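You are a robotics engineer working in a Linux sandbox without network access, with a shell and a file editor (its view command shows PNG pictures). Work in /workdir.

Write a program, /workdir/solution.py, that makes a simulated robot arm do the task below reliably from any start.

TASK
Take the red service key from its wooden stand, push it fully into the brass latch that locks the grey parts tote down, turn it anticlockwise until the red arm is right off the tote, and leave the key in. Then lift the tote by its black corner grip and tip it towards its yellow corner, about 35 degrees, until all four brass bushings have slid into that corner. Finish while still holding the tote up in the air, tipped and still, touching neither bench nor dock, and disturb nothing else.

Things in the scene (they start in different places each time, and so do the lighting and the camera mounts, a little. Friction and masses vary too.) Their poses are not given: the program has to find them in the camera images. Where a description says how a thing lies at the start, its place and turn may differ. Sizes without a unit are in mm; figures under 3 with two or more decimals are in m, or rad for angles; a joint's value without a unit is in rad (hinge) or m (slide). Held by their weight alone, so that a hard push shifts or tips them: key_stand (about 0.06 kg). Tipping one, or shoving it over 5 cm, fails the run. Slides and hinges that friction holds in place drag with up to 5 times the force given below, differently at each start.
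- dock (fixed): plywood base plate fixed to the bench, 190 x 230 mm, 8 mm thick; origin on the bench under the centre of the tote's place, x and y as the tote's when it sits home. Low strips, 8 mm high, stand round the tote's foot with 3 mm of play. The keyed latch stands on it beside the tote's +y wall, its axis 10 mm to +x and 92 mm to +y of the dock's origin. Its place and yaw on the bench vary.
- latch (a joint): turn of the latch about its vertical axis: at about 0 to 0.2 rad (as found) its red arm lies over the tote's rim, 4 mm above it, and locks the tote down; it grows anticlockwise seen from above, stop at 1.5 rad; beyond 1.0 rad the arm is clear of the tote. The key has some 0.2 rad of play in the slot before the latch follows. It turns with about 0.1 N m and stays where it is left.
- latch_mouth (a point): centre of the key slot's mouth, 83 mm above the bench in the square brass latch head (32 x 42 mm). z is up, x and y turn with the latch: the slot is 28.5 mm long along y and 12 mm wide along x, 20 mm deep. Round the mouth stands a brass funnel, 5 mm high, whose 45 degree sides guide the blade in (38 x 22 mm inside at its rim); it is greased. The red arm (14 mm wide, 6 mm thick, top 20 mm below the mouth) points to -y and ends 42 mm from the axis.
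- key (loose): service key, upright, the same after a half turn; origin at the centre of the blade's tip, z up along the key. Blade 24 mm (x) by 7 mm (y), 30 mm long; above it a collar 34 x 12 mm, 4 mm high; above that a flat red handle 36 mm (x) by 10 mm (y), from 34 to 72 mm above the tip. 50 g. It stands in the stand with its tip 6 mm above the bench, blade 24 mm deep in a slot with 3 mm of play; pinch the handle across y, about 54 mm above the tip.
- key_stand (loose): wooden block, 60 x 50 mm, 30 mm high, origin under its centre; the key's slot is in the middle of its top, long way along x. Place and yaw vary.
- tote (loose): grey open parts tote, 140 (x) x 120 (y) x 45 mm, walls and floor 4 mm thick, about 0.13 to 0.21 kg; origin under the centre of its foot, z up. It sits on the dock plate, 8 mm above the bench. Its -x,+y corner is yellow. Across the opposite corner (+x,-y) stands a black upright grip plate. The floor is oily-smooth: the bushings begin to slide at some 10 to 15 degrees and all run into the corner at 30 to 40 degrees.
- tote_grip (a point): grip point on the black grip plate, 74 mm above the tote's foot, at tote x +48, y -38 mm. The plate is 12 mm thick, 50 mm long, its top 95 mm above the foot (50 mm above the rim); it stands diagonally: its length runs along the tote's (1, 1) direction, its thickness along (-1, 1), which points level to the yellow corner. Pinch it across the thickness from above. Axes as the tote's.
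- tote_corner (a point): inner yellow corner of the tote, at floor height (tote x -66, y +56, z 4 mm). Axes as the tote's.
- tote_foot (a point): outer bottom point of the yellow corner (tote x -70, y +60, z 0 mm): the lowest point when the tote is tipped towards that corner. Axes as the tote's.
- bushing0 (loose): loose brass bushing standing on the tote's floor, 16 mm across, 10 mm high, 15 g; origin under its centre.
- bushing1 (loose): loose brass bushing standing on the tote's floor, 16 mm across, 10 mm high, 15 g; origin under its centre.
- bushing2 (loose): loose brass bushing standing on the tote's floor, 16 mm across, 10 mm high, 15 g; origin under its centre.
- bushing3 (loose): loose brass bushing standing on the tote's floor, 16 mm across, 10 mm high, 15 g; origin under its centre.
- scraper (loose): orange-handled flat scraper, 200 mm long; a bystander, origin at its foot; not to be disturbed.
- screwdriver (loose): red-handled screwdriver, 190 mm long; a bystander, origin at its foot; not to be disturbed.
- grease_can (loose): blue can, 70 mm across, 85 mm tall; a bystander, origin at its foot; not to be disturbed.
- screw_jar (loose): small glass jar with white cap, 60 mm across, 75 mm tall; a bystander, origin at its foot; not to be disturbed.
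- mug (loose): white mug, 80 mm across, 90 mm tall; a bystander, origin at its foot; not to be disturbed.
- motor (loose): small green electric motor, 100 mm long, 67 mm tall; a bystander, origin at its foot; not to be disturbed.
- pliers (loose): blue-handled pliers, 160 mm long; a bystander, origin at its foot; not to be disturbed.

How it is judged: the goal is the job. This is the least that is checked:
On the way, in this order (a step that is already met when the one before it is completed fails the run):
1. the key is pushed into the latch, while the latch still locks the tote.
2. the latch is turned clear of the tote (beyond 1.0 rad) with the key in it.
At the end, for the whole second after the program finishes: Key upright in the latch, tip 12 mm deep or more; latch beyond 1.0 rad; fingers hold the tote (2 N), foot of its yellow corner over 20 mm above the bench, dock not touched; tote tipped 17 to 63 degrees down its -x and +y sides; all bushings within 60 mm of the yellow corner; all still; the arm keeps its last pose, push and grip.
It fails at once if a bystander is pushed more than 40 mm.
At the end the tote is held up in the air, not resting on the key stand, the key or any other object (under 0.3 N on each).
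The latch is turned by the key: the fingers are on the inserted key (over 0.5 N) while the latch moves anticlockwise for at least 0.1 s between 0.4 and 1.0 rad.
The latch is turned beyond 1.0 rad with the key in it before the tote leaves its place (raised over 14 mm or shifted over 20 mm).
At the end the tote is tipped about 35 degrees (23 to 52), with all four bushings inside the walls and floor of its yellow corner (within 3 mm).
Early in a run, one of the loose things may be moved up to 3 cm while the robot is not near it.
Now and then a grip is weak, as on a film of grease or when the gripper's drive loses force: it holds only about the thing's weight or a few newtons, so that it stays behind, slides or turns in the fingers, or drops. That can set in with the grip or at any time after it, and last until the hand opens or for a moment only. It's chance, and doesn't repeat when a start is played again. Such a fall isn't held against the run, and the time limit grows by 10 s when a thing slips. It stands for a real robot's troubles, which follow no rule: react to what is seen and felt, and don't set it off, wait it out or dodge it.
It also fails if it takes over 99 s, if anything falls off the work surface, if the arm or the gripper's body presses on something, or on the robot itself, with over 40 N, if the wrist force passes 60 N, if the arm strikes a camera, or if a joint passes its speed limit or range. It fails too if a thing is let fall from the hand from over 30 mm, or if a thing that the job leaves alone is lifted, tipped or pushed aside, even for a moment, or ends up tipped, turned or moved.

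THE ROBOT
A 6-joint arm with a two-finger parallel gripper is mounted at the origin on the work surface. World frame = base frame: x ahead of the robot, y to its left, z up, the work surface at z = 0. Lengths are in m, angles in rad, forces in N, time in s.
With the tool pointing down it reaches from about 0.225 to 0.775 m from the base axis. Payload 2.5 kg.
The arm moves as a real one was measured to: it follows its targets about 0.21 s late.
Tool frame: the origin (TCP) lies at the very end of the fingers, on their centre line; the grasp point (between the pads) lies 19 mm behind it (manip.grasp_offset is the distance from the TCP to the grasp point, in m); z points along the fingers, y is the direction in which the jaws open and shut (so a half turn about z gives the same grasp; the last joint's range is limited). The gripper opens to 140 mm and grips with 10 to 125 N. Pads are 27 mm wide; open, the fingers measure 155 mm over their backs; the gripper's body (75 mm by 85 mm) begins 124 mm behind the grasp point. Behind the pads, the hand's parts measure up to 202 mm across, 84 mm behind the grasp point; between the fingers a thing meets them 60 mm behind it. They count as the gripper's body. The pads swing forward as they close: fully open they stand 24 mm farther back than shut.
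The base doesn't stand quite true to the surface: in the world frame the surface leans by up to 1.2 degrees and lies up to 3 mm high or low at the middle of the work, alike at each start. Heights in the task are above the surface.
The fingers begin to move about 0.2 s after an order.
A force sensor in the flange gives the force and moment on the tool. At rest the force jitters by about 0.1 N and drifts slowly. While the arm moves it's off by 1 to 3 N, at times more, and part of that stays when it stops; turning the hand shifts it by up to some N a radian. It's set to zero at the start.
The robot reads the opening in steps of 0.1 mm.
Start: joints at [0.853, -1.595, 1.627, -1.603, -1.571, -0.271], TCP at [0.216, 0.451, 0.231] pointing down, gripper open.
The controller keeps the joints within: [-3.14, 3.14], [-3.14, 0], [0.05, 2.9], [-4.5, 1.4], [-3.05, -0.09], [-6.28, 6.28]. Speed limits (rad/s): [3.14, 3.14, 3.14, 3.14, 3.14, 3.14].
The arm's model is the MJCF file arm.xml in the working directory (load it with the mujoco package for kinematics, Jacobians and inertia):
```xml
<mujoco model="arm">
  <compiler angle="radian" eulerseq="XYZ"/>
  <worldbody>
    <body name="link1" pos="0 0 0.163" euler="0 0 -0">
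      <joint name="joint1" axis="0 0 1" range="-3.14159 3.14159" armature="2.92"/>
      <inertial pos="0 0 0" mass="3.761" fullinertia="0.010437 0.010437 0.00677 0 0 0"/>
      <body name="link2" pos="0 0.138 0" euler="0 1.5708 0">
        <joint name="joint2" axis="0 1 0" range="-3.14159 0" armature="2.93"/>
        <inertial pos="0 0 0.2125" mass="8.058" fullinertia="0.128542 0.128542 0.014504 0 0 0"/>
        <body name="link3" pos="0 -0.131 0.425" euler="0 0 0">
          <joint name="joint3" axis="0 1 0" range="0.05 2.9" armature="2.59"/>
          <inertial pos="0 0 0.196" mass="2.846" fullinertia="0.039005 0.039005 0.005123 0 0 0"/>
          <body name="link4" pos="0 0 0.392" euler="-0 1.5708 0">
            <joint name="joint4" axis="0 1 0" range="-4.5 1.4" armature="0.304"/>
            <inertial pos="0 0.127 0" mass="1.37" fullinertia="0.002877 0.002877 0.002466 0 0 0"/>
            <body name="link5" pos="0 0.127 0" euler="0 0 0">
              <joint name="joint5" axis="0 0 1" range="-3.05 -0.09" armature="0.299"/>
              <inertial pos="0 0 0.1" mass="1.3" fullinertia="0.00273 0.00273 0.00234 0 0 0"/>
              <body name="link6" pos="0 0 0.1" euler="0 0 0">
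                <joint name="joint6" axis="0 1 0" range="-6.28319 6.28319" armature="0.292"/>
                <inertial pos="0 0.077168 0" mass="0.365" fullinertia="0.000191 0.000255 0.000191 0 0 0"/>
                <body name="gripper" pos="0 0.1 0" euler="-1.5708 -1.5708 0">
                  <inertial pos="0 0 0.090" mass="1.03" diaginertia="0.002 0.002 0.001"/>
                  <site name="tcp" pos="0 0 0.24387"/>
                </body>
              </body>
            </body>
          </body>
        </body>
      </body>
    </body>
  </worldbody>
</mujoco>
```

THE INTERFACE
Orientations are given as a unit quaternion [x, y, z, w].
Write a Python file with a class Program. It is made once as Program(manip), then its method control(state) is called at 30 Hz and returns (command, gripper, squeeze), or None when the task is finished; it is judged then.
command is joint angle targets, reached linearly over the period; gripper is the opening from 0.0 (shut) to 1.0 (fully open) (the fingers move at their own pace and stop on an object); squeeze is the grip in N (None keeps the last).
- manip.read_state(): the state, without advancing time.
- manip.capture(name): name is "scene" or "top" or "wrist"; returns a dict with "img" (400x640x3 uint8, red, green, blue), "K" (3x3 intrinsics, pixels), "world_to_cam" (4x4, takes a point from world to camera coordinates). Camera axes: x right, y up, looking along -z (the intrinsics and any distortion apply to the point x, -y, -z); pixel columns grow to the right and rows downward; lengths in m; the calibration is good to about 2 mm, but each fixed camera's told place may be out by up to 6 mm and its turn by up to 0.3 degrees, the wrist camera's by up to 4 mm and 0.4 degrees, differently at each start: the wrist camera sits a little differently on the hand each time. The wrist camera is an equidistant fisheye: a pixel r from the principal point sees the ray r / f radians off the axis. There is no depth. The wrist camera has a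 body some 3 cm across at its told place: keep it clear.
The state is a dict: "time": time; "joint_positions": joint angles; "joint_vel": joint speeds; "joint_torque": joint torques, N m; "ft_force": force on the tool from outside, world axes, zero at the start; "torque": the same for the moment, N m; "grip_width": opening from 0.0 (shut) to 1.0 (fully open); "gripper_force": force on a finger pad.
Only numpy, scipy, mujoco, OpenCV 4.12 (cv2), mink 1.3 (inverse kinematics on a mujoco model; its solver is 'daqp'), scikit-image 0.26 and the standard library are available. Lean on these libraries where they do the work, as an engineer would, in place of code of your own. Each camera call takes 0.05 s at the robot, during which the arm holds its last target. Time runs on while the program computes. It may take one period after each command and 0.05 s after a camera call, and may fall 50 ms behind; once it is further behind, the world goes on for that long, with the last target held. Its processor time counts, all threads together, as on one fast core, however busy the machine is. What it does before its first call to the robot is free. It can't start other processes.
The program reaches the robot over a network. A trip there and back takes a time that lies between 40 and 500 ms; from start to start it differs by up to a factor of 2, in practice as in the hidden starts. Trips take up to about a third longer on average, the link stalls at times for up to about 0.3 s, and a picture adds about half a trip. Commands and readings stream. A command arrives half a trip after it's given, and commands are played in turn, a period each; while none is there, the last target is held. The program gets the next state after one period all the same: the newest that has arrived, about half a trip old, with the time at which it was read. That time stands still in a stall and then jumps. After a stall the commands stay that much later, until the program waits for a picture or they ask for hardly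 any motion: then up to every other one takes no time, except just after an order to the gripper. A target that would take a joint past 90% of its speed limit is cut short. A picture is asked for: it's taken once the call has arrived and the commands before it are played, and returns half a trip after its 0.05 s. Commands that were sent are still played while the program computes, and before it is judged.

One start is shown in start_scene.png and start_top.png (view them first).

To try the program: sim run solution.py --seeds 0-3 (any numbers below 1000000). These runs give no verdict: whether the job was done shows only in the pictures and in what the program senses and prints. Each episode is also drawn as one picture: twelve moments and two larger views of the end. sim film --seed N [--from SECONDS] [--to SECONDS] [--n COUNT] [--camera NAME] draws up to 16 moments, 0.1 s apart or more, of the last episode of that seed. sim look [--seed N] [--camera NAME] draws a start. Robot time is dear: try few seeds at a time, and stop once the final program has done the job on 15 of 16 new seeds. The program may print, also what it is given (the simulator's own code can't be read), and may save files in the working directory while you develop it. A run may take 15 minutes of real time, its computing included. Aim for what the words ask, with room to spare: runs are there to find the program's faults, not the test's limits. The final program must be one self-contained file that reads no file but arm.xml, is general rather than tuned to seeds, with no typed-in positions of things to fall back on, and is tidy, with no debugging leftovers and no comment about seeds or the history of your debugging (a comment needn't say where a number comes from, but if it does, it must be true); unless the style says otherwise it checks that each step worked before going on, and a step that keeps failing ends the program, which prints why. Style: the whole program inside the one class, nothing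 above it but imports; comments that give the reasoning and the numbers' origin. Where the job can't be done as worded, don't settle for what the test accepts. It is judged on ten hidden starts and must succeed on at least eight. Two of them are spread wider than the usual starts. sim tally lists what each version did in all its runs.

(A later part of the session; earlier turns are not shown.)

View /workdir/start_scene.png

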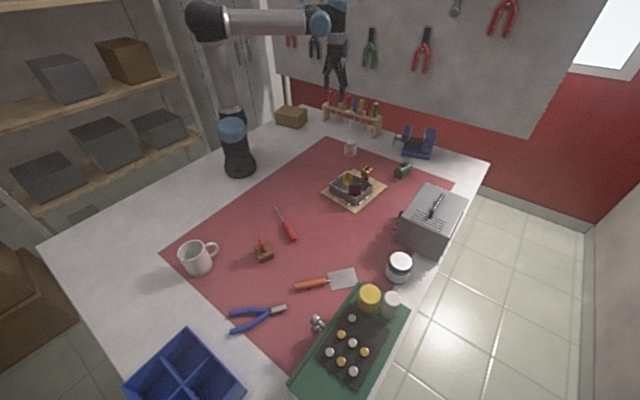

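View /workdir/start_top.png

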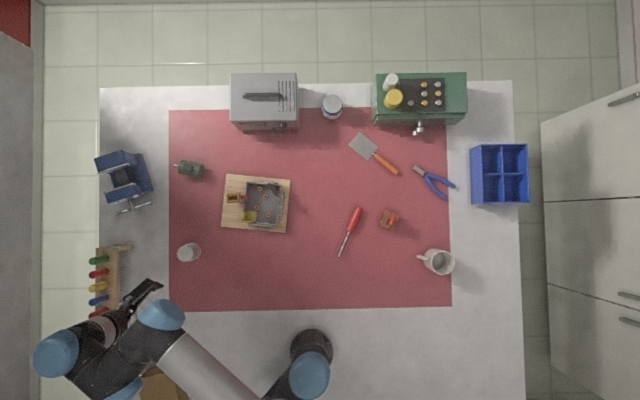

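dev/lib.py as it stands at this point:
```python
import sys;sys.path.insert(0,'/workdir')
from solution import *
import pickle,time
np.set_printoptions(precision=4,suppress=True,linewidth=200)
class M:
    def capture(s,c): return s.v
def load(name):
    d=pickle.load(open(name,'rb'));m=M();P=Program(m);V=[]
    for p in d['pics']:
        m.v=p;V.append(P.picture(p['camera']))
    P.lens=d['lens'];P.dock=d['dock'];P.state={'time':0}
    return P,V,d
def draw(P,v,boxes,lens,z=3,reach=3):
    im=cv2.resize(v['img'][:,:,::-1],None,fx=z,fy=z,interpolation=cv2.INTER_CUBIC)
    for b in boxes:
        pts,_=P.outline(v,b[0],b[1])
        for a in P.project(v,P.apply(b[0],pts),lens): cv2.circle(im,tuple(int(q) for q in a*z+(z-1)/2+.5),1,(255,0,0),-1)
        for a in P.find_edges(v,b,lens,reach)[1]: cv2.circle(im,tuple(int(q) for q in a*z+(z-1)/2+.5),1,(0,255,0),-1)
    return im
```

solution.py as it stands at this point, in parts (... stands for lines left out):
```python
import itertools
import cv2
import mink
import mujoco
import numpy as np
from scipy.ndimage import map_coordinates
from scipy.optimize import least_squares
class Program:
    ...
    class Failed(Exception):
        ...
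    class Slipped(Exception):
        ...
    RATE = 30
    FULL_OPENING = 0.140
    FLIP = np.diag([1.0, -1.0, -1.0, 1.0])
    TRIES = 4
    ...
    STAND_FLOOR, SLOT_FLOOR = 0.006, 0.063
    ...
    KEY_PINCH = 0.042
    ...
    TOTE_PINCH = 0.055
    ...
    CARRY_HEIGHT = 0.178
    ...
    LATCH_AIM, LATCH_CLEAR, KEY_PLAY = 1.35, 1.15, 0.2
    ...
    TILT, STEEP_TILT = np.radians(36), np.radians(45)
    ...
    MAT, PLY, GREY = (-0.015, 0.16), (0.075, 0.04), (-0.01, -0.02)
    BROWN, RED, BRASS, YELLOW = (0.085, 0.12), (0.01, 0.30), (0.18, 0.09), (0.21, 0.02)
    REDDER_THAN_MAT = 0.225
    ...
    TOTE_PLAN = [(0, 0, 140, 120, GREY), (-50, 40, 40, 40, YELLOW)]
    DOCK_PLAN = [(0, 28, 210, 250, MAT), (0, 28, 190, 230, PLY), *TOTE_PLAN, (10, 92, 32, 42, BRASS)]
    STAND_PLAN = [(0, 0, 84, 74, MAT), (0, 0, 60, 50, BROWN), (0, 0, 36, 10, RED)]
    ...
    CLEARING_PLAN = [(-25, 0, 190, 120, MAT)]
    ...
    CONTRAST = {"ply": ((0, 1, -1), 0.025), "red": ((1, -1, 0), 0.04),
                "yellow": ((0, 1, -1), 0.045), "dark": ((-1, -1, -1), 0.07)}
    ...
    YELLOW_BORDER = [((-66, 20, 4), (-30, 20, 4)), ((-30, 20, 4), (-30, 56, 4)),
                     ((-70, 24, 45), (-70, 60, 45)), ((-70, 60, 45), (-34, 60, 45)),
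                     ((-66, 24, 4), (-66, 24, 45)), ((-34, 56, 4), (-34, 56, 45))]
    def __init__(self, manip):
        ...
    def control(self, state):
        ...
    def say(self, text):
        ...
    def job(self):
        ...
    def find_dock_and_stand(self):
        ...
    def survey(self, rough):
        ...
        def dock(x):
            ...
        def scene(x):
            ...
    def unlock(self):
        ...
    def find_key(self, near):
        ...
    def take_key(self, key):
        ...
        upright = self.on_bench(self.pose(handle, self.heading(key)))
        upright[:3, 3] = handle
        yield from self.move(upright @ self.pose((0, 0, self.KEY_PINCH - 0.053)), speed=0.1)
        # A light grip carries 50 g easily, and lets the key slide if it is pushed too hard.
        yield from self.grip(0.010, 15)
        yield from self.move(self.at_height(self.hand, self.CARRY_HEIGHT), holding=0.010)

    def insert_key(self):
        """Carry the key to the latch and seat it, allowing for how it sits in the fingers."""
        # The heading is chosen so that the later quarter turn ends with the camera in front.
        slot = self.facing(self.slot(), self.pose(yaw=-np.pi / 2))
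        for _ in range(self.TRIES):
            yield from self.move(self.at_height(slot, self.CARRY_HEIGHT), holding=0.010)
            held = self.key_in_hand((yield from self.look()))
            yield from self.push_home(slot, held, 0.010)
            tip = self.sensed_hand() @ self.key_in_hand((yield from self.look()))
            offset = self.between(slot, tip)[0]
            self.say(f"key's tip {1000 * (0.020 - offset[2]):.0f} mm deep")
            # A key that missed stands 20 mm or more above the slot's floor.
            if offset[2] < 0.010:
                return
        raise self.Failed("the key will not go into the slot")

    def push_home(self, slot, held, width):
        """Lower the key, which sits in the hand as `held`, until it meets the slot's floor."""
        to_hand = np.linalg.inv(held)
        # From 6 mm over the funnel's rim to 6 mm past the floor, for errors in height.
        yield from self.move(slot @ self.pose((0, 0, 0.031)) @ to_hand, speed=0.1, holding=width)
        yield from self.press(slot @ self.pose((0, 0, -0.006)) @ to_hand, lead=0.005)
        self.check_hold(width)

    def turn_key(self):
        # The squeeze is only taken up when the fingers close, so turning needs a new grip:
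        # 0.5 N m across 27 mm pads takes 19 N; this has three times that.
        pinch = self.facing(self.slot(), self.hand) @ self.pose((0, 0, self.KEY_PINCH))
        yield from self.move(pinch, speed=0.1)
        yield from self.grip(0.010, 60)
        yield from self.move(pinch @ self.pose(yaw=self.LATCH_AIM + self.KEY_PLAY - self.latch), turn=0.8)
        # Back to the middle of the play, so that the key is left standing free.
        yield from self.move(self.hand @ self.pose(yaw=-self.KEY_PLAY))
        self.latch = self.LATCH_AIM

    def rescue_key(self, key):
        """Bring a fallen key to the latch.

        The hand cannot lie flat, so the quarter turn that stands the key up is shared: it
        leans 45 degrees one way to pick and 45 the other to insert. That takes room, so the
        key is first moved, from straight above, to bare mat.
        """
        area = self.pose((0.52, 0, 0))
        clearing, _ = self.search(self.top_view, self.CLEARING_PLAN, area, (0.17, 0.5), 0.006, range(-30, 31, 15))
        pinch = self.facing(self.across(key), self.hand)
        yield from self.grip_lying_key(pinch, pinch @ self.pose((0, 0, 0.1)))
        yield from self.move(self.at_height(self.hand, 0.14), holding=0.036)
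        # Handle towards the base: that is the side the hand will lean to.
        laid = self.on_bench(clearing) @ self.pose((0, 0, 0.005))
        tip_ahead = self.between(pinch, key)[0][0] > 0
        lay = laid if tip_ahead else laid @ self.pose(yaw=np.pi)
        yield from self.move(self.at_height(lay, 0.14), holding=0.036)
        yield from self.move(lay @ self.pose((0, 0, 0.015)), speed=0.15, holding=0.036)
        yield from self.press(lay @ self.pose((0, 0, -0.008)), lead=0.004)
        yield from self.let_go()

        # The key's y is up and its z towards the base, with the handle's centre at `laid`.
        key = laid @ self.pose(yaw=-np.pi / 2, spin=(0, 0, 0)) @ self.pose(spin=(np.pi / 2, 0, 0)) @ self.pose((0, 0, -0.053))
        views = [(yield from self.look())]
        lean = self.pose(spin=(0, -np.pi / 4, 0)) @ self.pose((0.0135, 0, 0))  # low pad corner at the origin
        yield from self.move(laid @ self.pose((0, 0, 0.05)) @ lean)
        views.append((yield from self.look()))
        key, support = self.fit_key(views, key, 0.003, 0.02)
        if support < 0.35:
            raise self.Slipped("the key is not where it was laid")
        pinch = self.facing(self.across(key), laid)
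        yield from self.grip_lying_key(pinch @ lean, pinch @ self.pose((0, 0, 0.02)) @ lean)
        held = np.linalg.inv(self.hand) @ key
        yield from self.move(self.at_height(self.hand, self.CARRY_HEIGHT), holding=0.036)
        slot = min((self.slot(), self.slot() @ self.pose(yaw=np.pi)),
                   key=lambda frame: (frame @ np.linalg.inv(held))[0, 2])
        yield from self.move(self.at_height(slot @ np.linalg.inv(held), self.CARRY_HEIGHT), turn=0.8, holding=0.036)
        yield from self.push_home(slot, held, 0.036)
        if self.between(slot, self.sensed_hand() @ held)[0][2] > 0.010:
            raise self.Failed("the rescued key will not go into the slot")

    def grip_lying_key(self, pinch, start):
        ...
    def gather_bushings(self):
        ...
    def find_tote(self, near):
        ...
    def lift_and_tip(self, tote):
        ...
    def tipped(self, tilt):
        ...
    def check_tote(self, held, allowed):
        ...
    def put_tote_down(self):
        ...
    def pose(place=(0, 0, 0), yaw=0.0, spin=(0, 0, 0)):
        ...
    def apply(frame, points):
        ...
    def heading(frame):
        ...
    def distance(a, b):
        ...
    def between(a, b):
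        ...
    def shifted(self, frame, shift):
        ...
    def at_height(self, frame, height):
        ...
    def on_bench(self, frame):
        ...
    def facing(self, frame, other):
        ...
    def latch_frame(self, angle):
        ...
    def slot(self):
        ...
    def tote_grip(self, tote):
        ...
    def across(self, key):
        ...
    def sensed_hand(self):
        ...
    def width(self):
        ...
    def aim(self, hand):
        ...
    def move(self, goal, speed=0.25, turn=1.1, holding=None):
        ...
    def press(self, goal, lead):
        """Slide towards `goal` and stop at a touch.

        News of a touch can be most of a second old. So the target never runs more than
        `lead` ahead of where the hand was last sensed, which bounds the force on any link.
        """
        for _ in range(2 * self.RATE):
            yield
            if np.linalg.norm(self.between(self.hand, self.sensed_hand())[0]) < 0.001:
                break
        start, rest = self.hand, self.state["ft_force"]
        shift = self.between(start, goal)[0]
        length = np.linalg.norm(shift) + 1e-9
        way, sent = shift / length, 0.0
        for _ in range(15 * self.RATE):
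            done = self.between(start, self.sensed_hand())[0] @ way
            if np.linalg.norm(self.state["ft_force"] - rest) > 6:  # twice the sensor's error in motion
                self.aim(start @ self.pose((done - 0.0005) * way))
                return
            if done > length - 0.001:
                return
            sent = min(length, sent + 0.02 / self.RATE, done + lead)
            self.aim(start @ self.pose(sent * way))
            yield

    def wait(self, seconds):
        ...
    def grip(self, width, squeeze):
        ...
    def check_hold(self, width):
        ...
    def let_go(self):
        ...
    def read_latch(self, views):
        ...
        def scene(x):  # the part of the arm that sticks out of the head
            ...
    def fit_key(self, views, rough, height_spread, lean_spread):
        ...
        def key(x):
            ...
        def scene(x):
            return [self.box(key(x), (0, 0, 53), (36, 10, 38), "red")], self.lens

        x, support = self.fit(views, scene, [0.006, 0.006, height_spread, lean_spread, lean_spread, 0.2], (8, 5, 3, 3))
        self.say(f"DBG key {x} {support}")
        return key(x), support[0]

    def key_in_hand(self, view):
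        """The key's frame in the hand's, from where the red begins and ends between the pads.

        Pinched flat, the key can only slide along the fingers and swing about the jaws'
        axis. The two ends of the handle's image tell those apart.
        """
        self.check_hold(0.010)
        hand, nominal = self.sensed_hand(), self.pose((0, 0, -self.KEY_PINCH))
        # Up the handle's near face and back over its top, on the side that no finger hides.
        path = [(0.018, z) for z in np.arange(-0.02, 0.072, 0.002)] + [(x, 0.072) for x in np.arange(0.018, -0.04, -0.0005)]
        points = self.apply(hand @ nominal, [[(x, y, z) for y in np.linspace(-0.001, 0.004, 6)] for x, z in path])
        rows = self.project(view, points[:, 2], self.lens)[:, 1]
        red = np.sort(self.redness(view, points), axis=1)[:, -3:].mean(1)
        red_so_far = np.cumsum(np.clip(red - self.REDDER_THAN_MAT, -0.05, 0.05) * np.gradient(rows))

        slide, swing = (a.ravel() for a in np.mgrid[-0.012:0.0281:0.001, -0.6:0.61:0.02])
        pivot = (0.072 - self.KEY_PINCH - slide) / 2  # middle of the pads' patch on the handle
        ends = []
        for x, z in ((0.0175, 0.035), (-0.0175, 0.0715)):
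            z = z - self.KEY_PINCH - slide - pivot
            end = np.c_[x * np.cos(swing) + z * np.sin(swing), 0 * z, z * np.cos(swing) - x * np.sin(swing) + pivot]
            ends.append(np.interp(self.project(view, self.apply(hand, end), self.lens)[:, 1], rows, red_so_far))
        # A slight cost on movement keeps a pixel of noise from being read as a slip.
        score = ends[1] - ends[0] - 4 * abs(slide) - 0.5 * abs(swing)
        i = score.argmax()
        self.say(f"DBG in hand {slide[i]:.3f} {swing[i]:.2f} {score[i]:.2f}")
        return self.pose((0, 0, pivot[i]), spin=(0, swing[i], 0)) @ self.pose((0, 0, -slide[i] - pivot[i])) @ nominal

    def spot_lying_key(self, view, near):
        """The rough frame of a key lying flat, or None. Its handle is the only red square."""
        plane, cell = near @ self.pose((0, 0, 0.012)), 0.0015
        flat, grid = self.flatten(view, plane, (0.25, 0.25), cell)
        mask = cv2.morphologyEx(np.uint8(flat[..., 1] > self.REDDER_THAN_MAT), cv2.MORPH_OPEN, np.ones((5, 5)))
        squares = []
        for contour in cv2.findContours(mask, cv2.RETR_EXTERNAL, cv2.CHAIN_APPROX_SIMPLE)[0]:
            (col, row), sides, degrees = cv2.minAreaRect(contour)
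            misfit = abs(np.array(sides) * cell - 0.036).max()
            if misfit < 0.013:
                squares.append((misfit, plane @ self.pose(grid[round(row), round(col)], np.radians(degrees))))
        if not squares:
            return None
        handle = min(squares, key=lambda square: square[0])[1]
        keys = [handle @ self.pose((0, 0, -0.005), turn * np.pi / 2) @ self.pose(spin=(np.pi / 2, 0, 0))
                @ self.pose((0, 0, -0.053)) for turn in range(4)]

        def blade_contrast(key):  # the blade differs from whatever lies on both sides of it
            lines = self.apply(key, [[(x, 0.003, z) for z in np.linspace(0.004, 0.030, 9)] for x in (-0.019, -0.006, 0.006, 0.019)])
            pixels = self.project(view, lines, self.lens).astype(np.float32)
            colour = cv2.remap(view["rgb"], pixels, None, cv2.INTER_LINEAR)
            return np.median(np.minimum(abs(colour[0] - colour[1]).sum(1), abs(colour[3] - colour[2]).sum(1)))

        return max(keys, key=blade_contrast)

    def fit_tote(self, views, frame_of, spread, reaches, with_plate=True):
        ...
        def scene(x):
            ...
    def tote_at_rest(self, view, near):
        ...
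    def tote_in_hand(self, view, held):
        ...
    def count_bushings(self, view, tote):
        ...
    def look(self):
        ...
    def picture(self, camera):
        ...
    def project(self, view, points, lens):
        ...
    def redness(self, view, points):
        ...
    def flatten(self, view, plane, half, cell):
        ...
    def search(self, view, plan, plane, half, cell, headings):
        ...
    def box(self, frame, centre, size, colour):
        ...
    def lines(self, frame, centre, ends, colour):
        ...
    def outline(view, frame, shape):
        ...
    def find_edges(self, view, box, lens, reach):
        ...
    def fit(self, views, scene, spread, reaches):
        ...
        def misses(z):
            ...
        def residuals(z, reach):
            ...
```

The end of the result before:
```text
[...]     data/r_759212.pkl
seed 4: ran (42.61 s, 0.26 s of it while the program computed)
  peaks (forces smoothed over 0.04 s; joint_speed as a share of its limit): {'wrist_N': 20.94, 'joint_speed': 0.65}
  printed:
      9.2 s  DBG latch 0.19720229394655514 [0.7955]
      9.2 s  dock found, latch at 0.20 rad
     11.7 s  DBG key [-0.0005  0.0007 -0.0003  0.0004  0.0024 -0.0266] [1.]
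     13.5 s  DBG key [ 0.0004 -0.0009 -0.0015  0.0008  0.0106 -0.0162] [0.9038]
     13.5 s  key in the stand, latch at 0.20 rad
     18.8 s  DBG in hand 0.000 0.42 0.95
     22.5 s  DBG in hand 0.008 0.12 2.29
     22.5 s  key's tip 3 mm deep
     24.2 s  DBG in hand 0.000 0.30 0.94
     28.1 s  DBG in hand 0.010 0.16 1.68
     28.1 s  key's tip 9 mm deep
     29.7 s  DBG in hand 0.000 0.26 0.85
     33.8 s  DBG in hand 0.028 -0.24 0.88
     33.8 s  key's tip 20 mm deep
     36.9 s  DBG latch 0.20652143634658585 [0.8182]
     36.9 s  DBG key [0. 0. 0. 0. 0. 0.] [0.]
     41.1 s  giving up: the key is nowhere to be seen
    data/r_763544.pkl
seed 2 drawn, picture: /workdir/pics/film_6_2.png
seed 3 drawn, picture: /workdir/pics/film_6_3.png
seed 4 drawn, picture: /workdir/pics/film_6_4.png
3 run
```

```bash
cd /workdir; cat > dev/t8.py <<'E'
from lib import *
cm=lambda a,lo,hi:cv2.applyColorMap(np.uint8(np.clip((a-lo)/(hi-lo),0,1)*255),cv2.COLORMAP_TURBO)
rows=[]
for f in ('932263','759212','763544'):
    P,V,d=load(f'data/r_{f}.pkl');print(P.lens*1e3,P.dock[:3,2],P.dock[:3,3])
    a=[]
    for i in (5,6,7,8):
        v=V[i];z=5;im=cv2.resize(v['img'][170:290,265:325,::-1],None,fx=z,fy=z,interpolation=cv2.INTER_CUBIC);r=cv2.resize(cm(v['tint'][170:290,265:325,1],0,.5),None,fx=z,fy=z,interpolation=0)
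        if i>5:
          for p in P.project(v,P.apply(v['hand'],[(x,y,zz-.042) for x,zz in((.018,.034),(.018,.072),(-.018,.072),(.012,0)) for y in(-.005,.005)]),P.lens):
            for q in (im,r): cv2.circle(q,tuple(int(c) for c in (p-(265,170))*z+2),2,(255,255,255),-1)
        a+=[im,r] if i>5 else [im]
    rows.append(np.hstack(a))
cv2.imwrite('m.png',np.vstack(rows))
E
python dev/t8.py
```

View /workdir/m.png

```text
[ 0.5932 -2.1916 -0.197  -2.3827 -2.284  -0.5807 -0.284 ] [ 0.0012 -0.0005  1.    ] [ 0.6064  0.1449 -0.0034]
[-0.0706 -0.6838  0.7074 -1.3836  1.1518 -0.1742  0.5393] [ 0.0053 -0.0065  1.    ] [ 0.5131  0.1903 -0.0034]
[-0.1399  0.5412 -0.6563 -0.5518 -0.1229 -0.3299 -0.5862] [0.0041 0.0002 1.    ] [ 0.4953  0.025  -0.0034]
```

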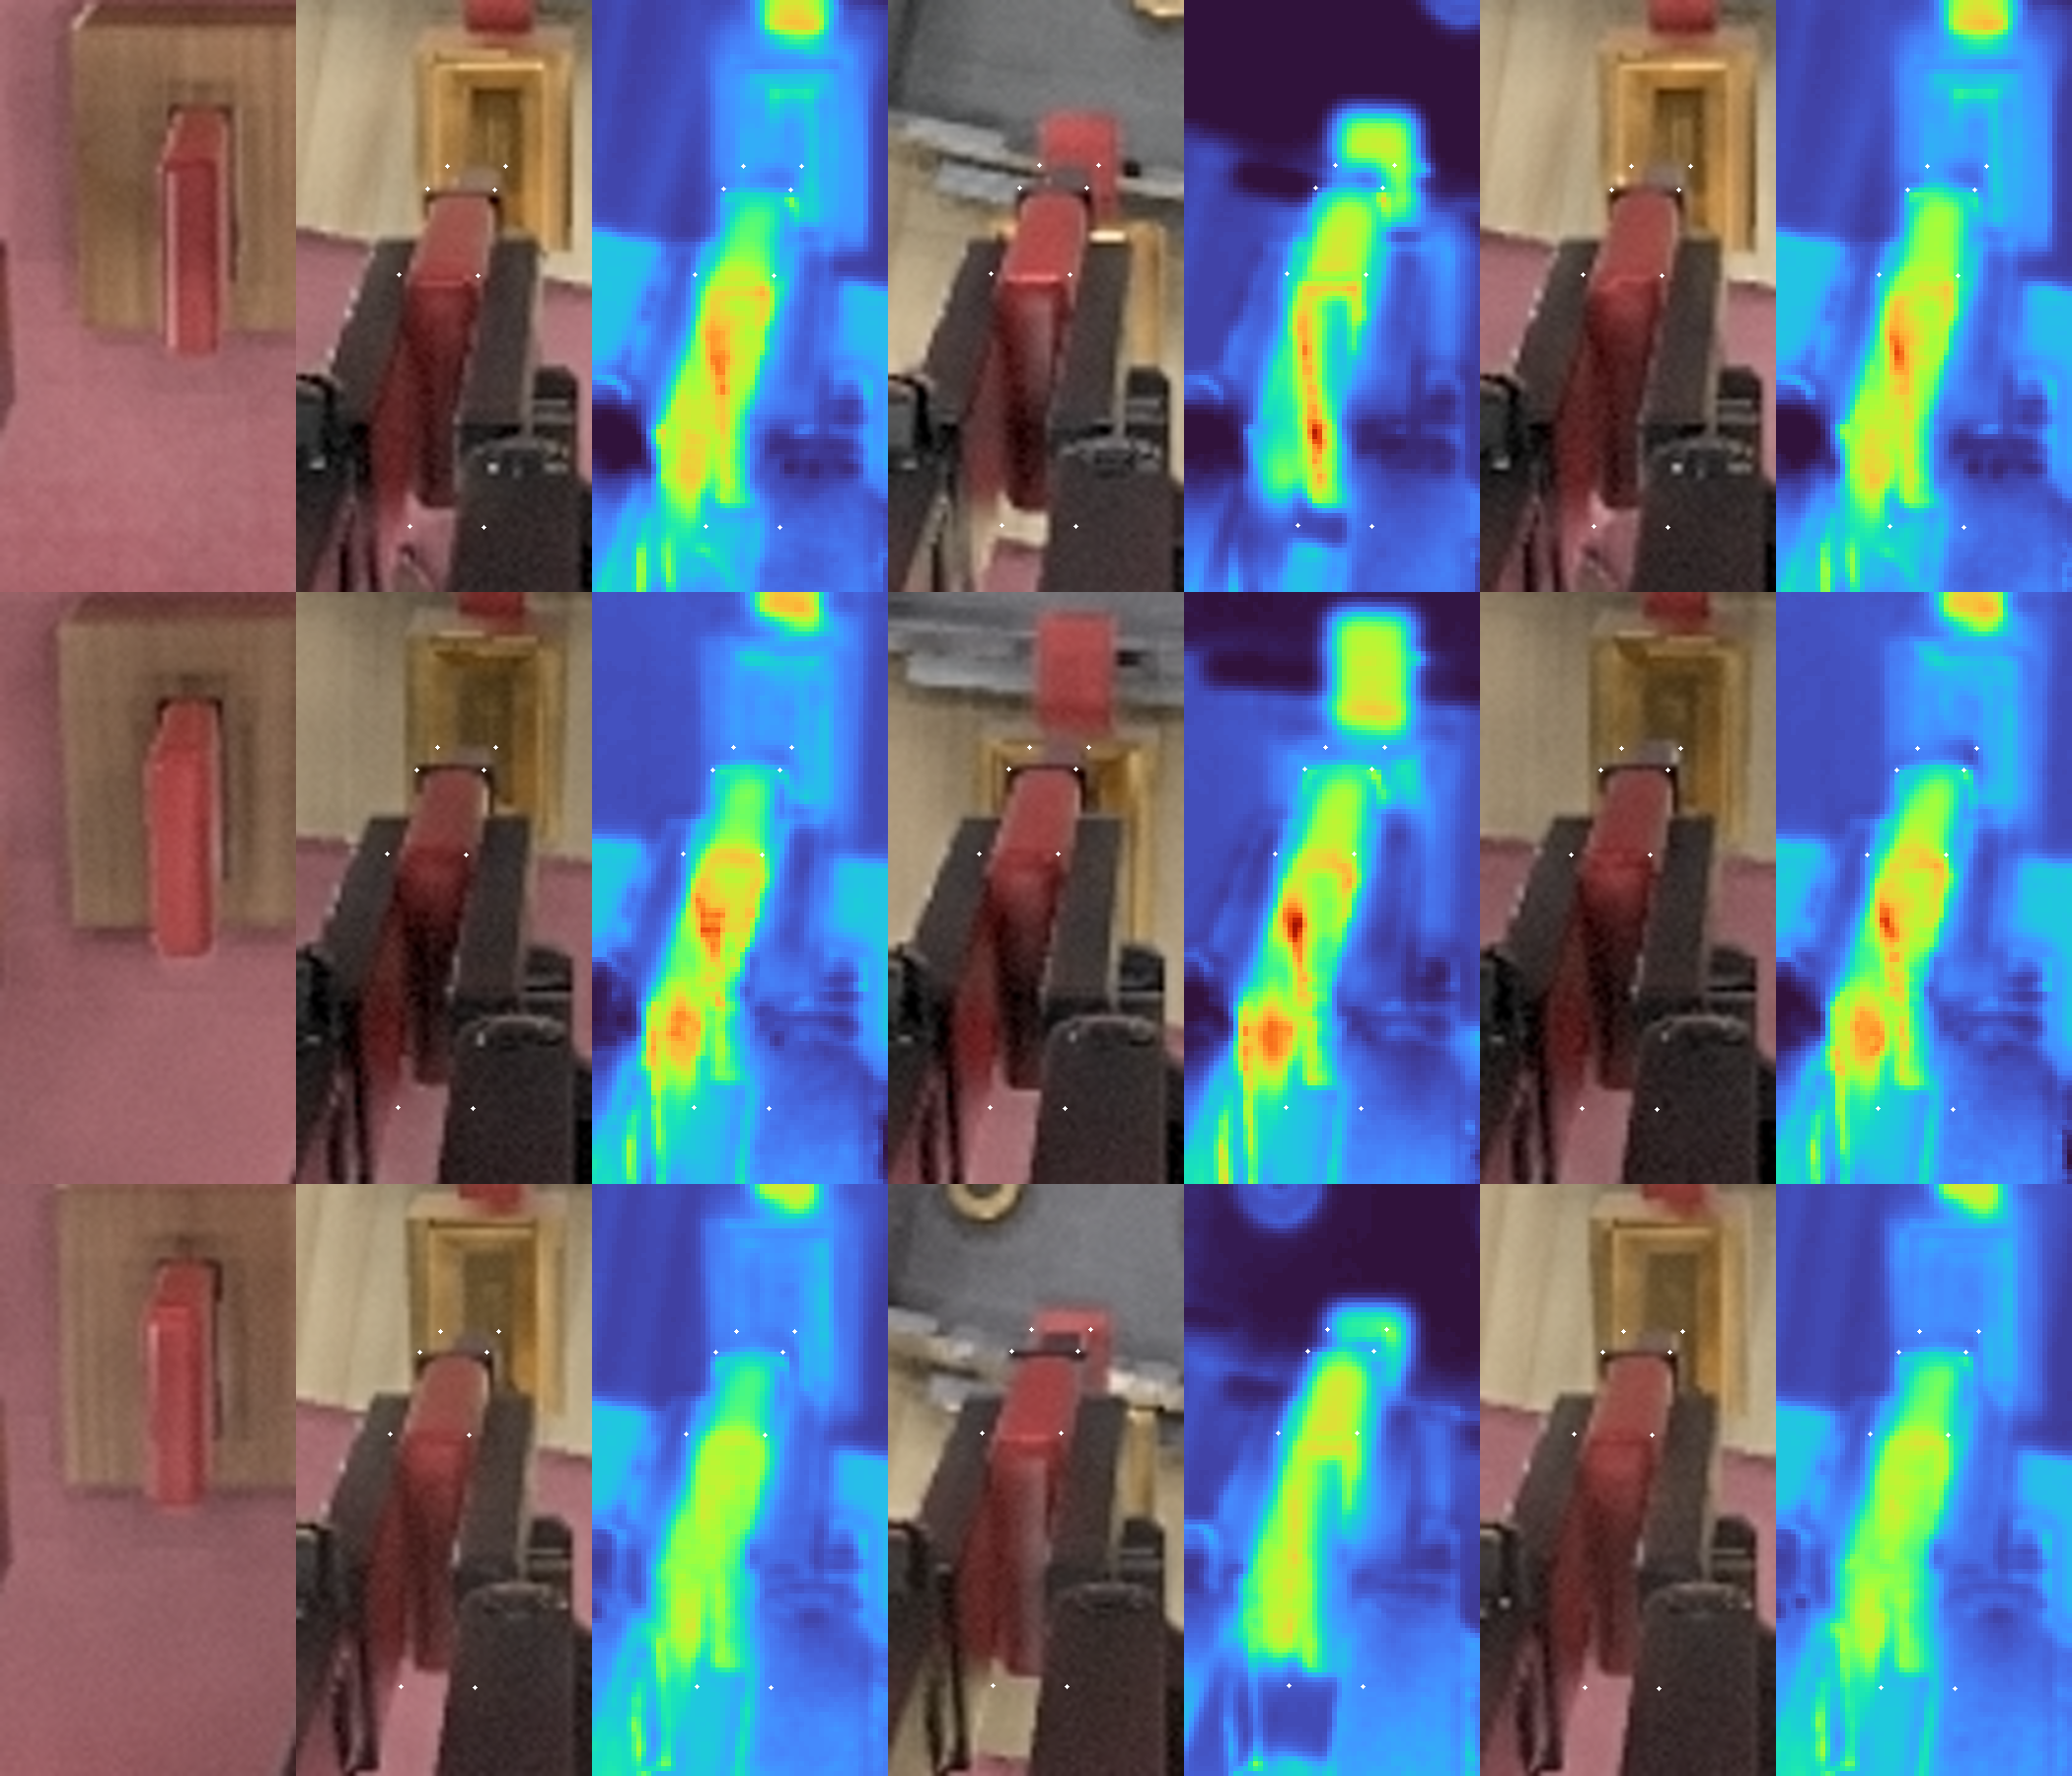

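```bash
cd /workdir; cat > dev/t9.py <<'E'
from lib import *
from scipy.ndimage import gaussian_filter1d as gf
for f,idx in (('580516',(7,8,9,11,12)),('932263',range(6,14)),('759212',range(6,14)),('763544',range(6,12))):
    P,V,d=load(f'data/r_{f}.pkl')
    for i in idx:
        v=V[i];L=d['log'];hand=v['hand']@P.pose((0,0,-.042))
        s=np.arange(-.02,.0201,.0002)
        def prof(x,z,ys,im):
            px=P.project(v,P.apply(hand,[[(x+a,y,z) for y in ys] for a in s]),P.lens)
            return map_coordinates(im,[px[...,1],px[...,0]],order=1).mean(1)
        r=prof(.018,.034,(-.002,0,.002),np.minimum(v['tint'][...,1],.22));r2=prof(.018,.034,(-.002,0,.002),(v['rgb'][...,0]-v['rgb'][...,1])/v['level'])
        g=prof(-.018,.072,(0,.001,.002),np.log(v['rgb'][...,1]+5))
        def pk(p):
            e=-gf(p,3,order=1);k=e.argmax();e2=e.copy();e2[max(0,k-15):k+15]=0;return '%5.1f (%.2f)'%(s[k]*1e3,e2.max()/e[k])
        print(f,i,pk(r),pk(r2),pk(r+r2),' c',pk(g))
E
python dev/t9.py
```

```text
580516 7   0.8 (0.13)  -0.4 (0.24)   0.6 (0.26)  c  13.6 (0.83)
580516 8   1.0 (0.02)  -0.0 (0.22)   0.8 (0.19)  c   2.8 (0.65)
580516 9  -0.0 (0.31)  -0.8 (0.32)  -0.2 (0.32)  c  17.4 (0.85)
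580516 11  -0.6 (0.35)  -1.2 (0.15)  -0.8 (0.18)  c  17.6 (0.67)
580516 12  -0.6 (0.66)  -1.0 (0.21)  -0.8 (0.30)  c  13.8 (0.42)
932263 6  -0.2 (0.56)  -1.2 (0.60)  -0.4 (0.42)  c   3.0 (0.23)
932263 7  11.4 (0.98)  -0.8 (0.93)  -0.6 (0.99)  c   2.6 (0.26)
932263 8   0.4 (0.38)  -0.6 (0.24)   0.2 (0.31)  c   3.0 (0.24)
932263 9  -1.4 (0.74)  -2.2 (0.25)  -1.8 (0.46)  c   2.2 (0.25)
932263 10  -1.4 (0.61)  -2.6 (0.74)  -1.8 (0.45)  c   2.4 (0.20)
932263 11   6.8 (0.99)  -2.2 (0.87)  -1.6 (0.98)  c   1.8 (0.28)
932263 12  -1.0 (0.61)  -1.8 (0.55)  -1.2 (0.44)  c   2.2 (0.21)
932263 13  12.8 (0.86)  12.6 (0.86)  12.6 (0.84)  c   1.8 (0.20)
759212 6   0.8 (0.40)  -0.4 (0.44)   0.6 (0.37)  c   3.8 (0.45)
759212 7   1.0 (0.32)  -0.4 (0.19)   0.6 (0.36)  c   3.2 (0.34)
759212 8   1.0 (0.39)  -0.4 (0.28)   0.6 (0.37)  c   3.2 (0.32)
759212 9   1.2 (0.19)  -0.4 (0.19)   1.0 (0.32)  c   2.6 (0.47)
759212 10   1.2 (0.36)  -0.0 (0.20)   1.0 (0.32)  c   2.8 (0.29)
759212 11   0.2 (0.24)  -1.0 (0.34)  -0.0 (0.27)  c   2.4 (0.32)
759212 12   0.2 (0.42)  -1.0 (0.23)  -0.0 (0.34)  c   2.4 (0.31)
759212 13  -1.2 (0.30)  -2.0 (0.35)  -1.4 (0.25)  c   1.6 (0.29)
763544 6  -0.0 (0.37)  -1.0 (0.46)  -0.4 (0.34)  c   2.6 (0.11)
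763544 7  -0.0 (0.93)  -1.2 (0.86)  -0.4 (0.98)  c   1.8 (0.15)
763544 8   0.2 (0.38)  -0.8 (0.28)  -0.0 (0.37)  c   2.2 (0.14)
763544 9  14.0 (0.96)  14.0 (0.92)  14.0 (0.86)  c   1.2 (0.15)
763544 10   0.4 (0.46)  -0.8 (0.23)  -0.0 (0.38)  c   1.6 (0.14)
763544 11  16.8 (0.86)  16.6 (0.96)  16.8 (0.82)  c   1.0 (0.12)
```

```bash
cd /workdir; python - <<'E'
s=open('solution.py').read()
a=s.index('    def key_in_hand(');b=s.index('    def spot_lying_key(')
s=s[:a]+'''    def key_in_hand(self, view):
        """The key's frame in the hand's, from where the red begins and ends between the pads.

        Pinched flat, the key can only slide along the fingers and swing about the jaws'
        axis. The two ends of the handle's image tell those apart.
        """
        self.check_hold(0.010)
        slide, swing = (a.ravel() for a in np.mgrid[-0.03:0.029:0.001, -0.5:0.51:0.02])
        pivot = (0.072 - self.KEY_PINCH - slide) / 2  # middle of the pads' patch on the handle

        def redness(x, z, across):
            z = z - self.KEY_PINCH - slide - pivot
            x, z = x * np.cos(swing) + z * np.sin(swing), z * np.cos(swing) - x * np.sin(swing) + pivot
            points = self.apply(self.sensed_hand(), [np.c_[x, np.full_like(x, y), z] for y in across])
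            return self.redness(view, points).max(0)

        # A slight cost on movement keeps noise from being read as a slip.
        score = -1.5 * abs(slide) - 0.08 * abs(swing)
        for gap in (0.001, 0.002):
            # The front's lower edge, over the dark collar, and the top's back edge, which
            # is seen at x = -15.5 mm and only on the side that no finger hides.
            front, back = (-0.002, 0, 0.002), (-0.001, 0.0005, 0.002, 0.003)
            score += np.minimum(redness(0.018 - gap, 0.034, front), 0.22) - np.minimum(redness(0.018 + gap, 0.034, front), 0.22)
            score += np.minimum(redness(gap - 0.0155, 0.072, back), 0.28) - np.minimum(redness(-gap - 0.0155, 0.072, back), 0.28)
        i = score.argmax()
        self.say(f"DBG in hand {slide[i]:.3f} {swing[i]:.2f} {score[i]:.2f}")
        return self.pose((0, 0, pivot[i]), spin=(0, swing[i], 0)) @ self.pose((0, 0, -self.KEY_PINCH - slide[i] - pivot[i]))

'''+s[b:]
a=s.index('    def insert_key(');b=s.index('    def turn_key(')
s=s[:a]+'''    def insert_key(self):
        """Carry the key to the latch and seat it, also if it has shifted in the fingers."""
        # The heading is chosen so that the later quarter turn ends with the camera in front.
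        slot = self.facing(self.slot(), self.pose(yaw=-np.pi / 2))
        held = self.pose((0, 0, -self.KEY_PINCH))
        yield from self.move(self.at_height(slot, self.CARRY_HEIGHT), holding=0.010)
        for _ in range(self.TRIES):
            # The search starts high enough for a key that has slid 25 mm down the fingers.
            touched = yield from self.push_home(slot, held, 0.010, 0.026)
            if not touched:  # a weak grip lets the key ride up unfelt
                held = self.key_in_hand((yield from self.look()))
            # Stopped by the funnel's rim, the tip is 25 mm over the slot's floor; any less is
            # a key that is home but hangs lower than thought.
            short = self.between(slot, self.sensed_hand() @ held)[0][2]
            self.say(f"DBG touched {touched} {short*1000:.1f}")
            if short < 0.017:
                return
            self.say(f"the key stops {1000 * short:.0f} mm short")
            yield from self.move(self.at_height(self.hand, self.CARRY_HEIGHT - 0.01), speed=0.1, holding=0.010)
            yield from self.move(self.at_height(slot, self.CARRY_HEIGHT), holding=0.010)
            held = self.key_in_hand((yield from self.look()))
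        raise self.Failed("the key will not go into the slot")

    def push_home(self, slot, held, width, clearance):
        """Lower the key by feel from `clearance` over the funnel's rim; tell whether it touched."""
        to_hand = np.linalg.inv(held)
        yield from self.move(slot @ self.pose((0, 0, 0.025 + clearance)) @ to_hand, speed=0.1, holding=width)
        # The goal is 8 mm past the slot's floor, to allow for errors in height.
        touched = yield from self.press(slot @ self.pose((0, 0, -0.008)) @ to_hand, lead=0.007)
        self.check_hold(width)
        return touched

'''+s[b:]
s=s.replace("yield from self.push_home(slot, held, 0.036)","yield from self.push_home(slot, held, 0.036, 0.008)")
s=s.replace('''(done - 0.0005) * way))
                return
            if done > length - 0.001:
                return
''','''(done - 0.0005) * way))
                return True
            if done > length - 0.001:
                break
''').replace('''            self.aim(start @ self.pose(sent * way))
            yield
''','''            self.aim(start @ self.pose(sent * way))
            yield
        return False
''').replace('Slide towards `goal` and stop at a touch.','Slide towards `goal`, stop at a touch, and tell whether there was one.')
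open('solution.py','w').write(s)
E
cat > dev/t9.py <<'E'
from lib import *
for f,idx in (('580516',(7,8,9,11,12)),('932263',range(6,14,2)),('759212',range(6,14,2)),('763544',range(6,12,2))):
    P,V,d=load(f'data/r_{f}.pkl');P.check_hold=lambda w:0;out=[];P.say=lambda t:out.append(t[11:])
    for i in idx:
        # pretend the key sits differently by moving the assumed hand
        for H in (np.eye(4),P.pose((0,0,.012)),P.pose((0,0,.015),spin=(0,-.25,0))@P.pose((0,0,-.015))):
            P.sensed_hand=lambda:V[i]['hand']@H;P.key_in_hand(V[i])
        print(f,i,out);out.clear()
E
python dev/t9.py
```

```text
580516 7 [' 0.001 -0.06 0.44', ' 0.012 -0.06 0.42', ' 0.001 0.20 0.42']
580516 8 [' 0.001 -0.06 0.49', ' 0.012 -0.06 0.47', ' 0.001 0.18 0.48']
580516 9 [' 0.000 0.02 0.46', ' 0.012 0.02 0.44', ' 0.000 0.26 0.44']
580516 11 [' -0.003 -0.02 0.41', ' 0.008 -0.02 0.40', ' -0.003 0.22 0.39']
580516 12 [' -0.003 0.00 0.46', ' 0.009 0.00 0.45', ' -0.002 0.24 0.43']
932263 6 [' 0.001 0.06 0.37', ' 0.013 0.04 0.35', ' 0.001 0.30 0.35']
932263 8 [' 0.001 0.02 0.42', ' 0.013 0.00 0.40', ' 0.001 0.26 0.40']
932263 10 [' -0.001 0.10 0.33', ' 0.013 0.08 0.31', ' 0.000 0.34 0.31']
932263 12 [' -0.001 0.08 0.35', ' 0.012 0.06 0.32', ' -0.001 0.32 0.33']
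759212 6 [' 0.003 0.00 0.36', ' 0.015 0.00 0.34', ' 0.003 0.26 0.34']
759212 8 [' 0.002 0.00 0.45', ' 0.014 0.00 0.43', ' 0.002 0.26 0.43']
759212 10 [' 0.001 -0.04 0.52', ' 0.013 -0.04 0.50', ' 0.001 0.22 0.51']
759212 12 [' 0.000 -0.02 0.43', ' 0.012 0.00 0.41', ' 0.000 0.22 0.42']
763544 6 [' 0.000 0.02 0.34', ' 0.012 0.02 0.32', ' 0.000 0.28 0.32']
763544 8 [' 0.000 0.00 0.37', ' 0.012 0.00 0.36', ' 0.000 0.24 0.35']
763544 10 [' -0.001 -0.02 0.38', ' 0.011 -0.02 0.36', ' -0.001 0.22 0.36']
```

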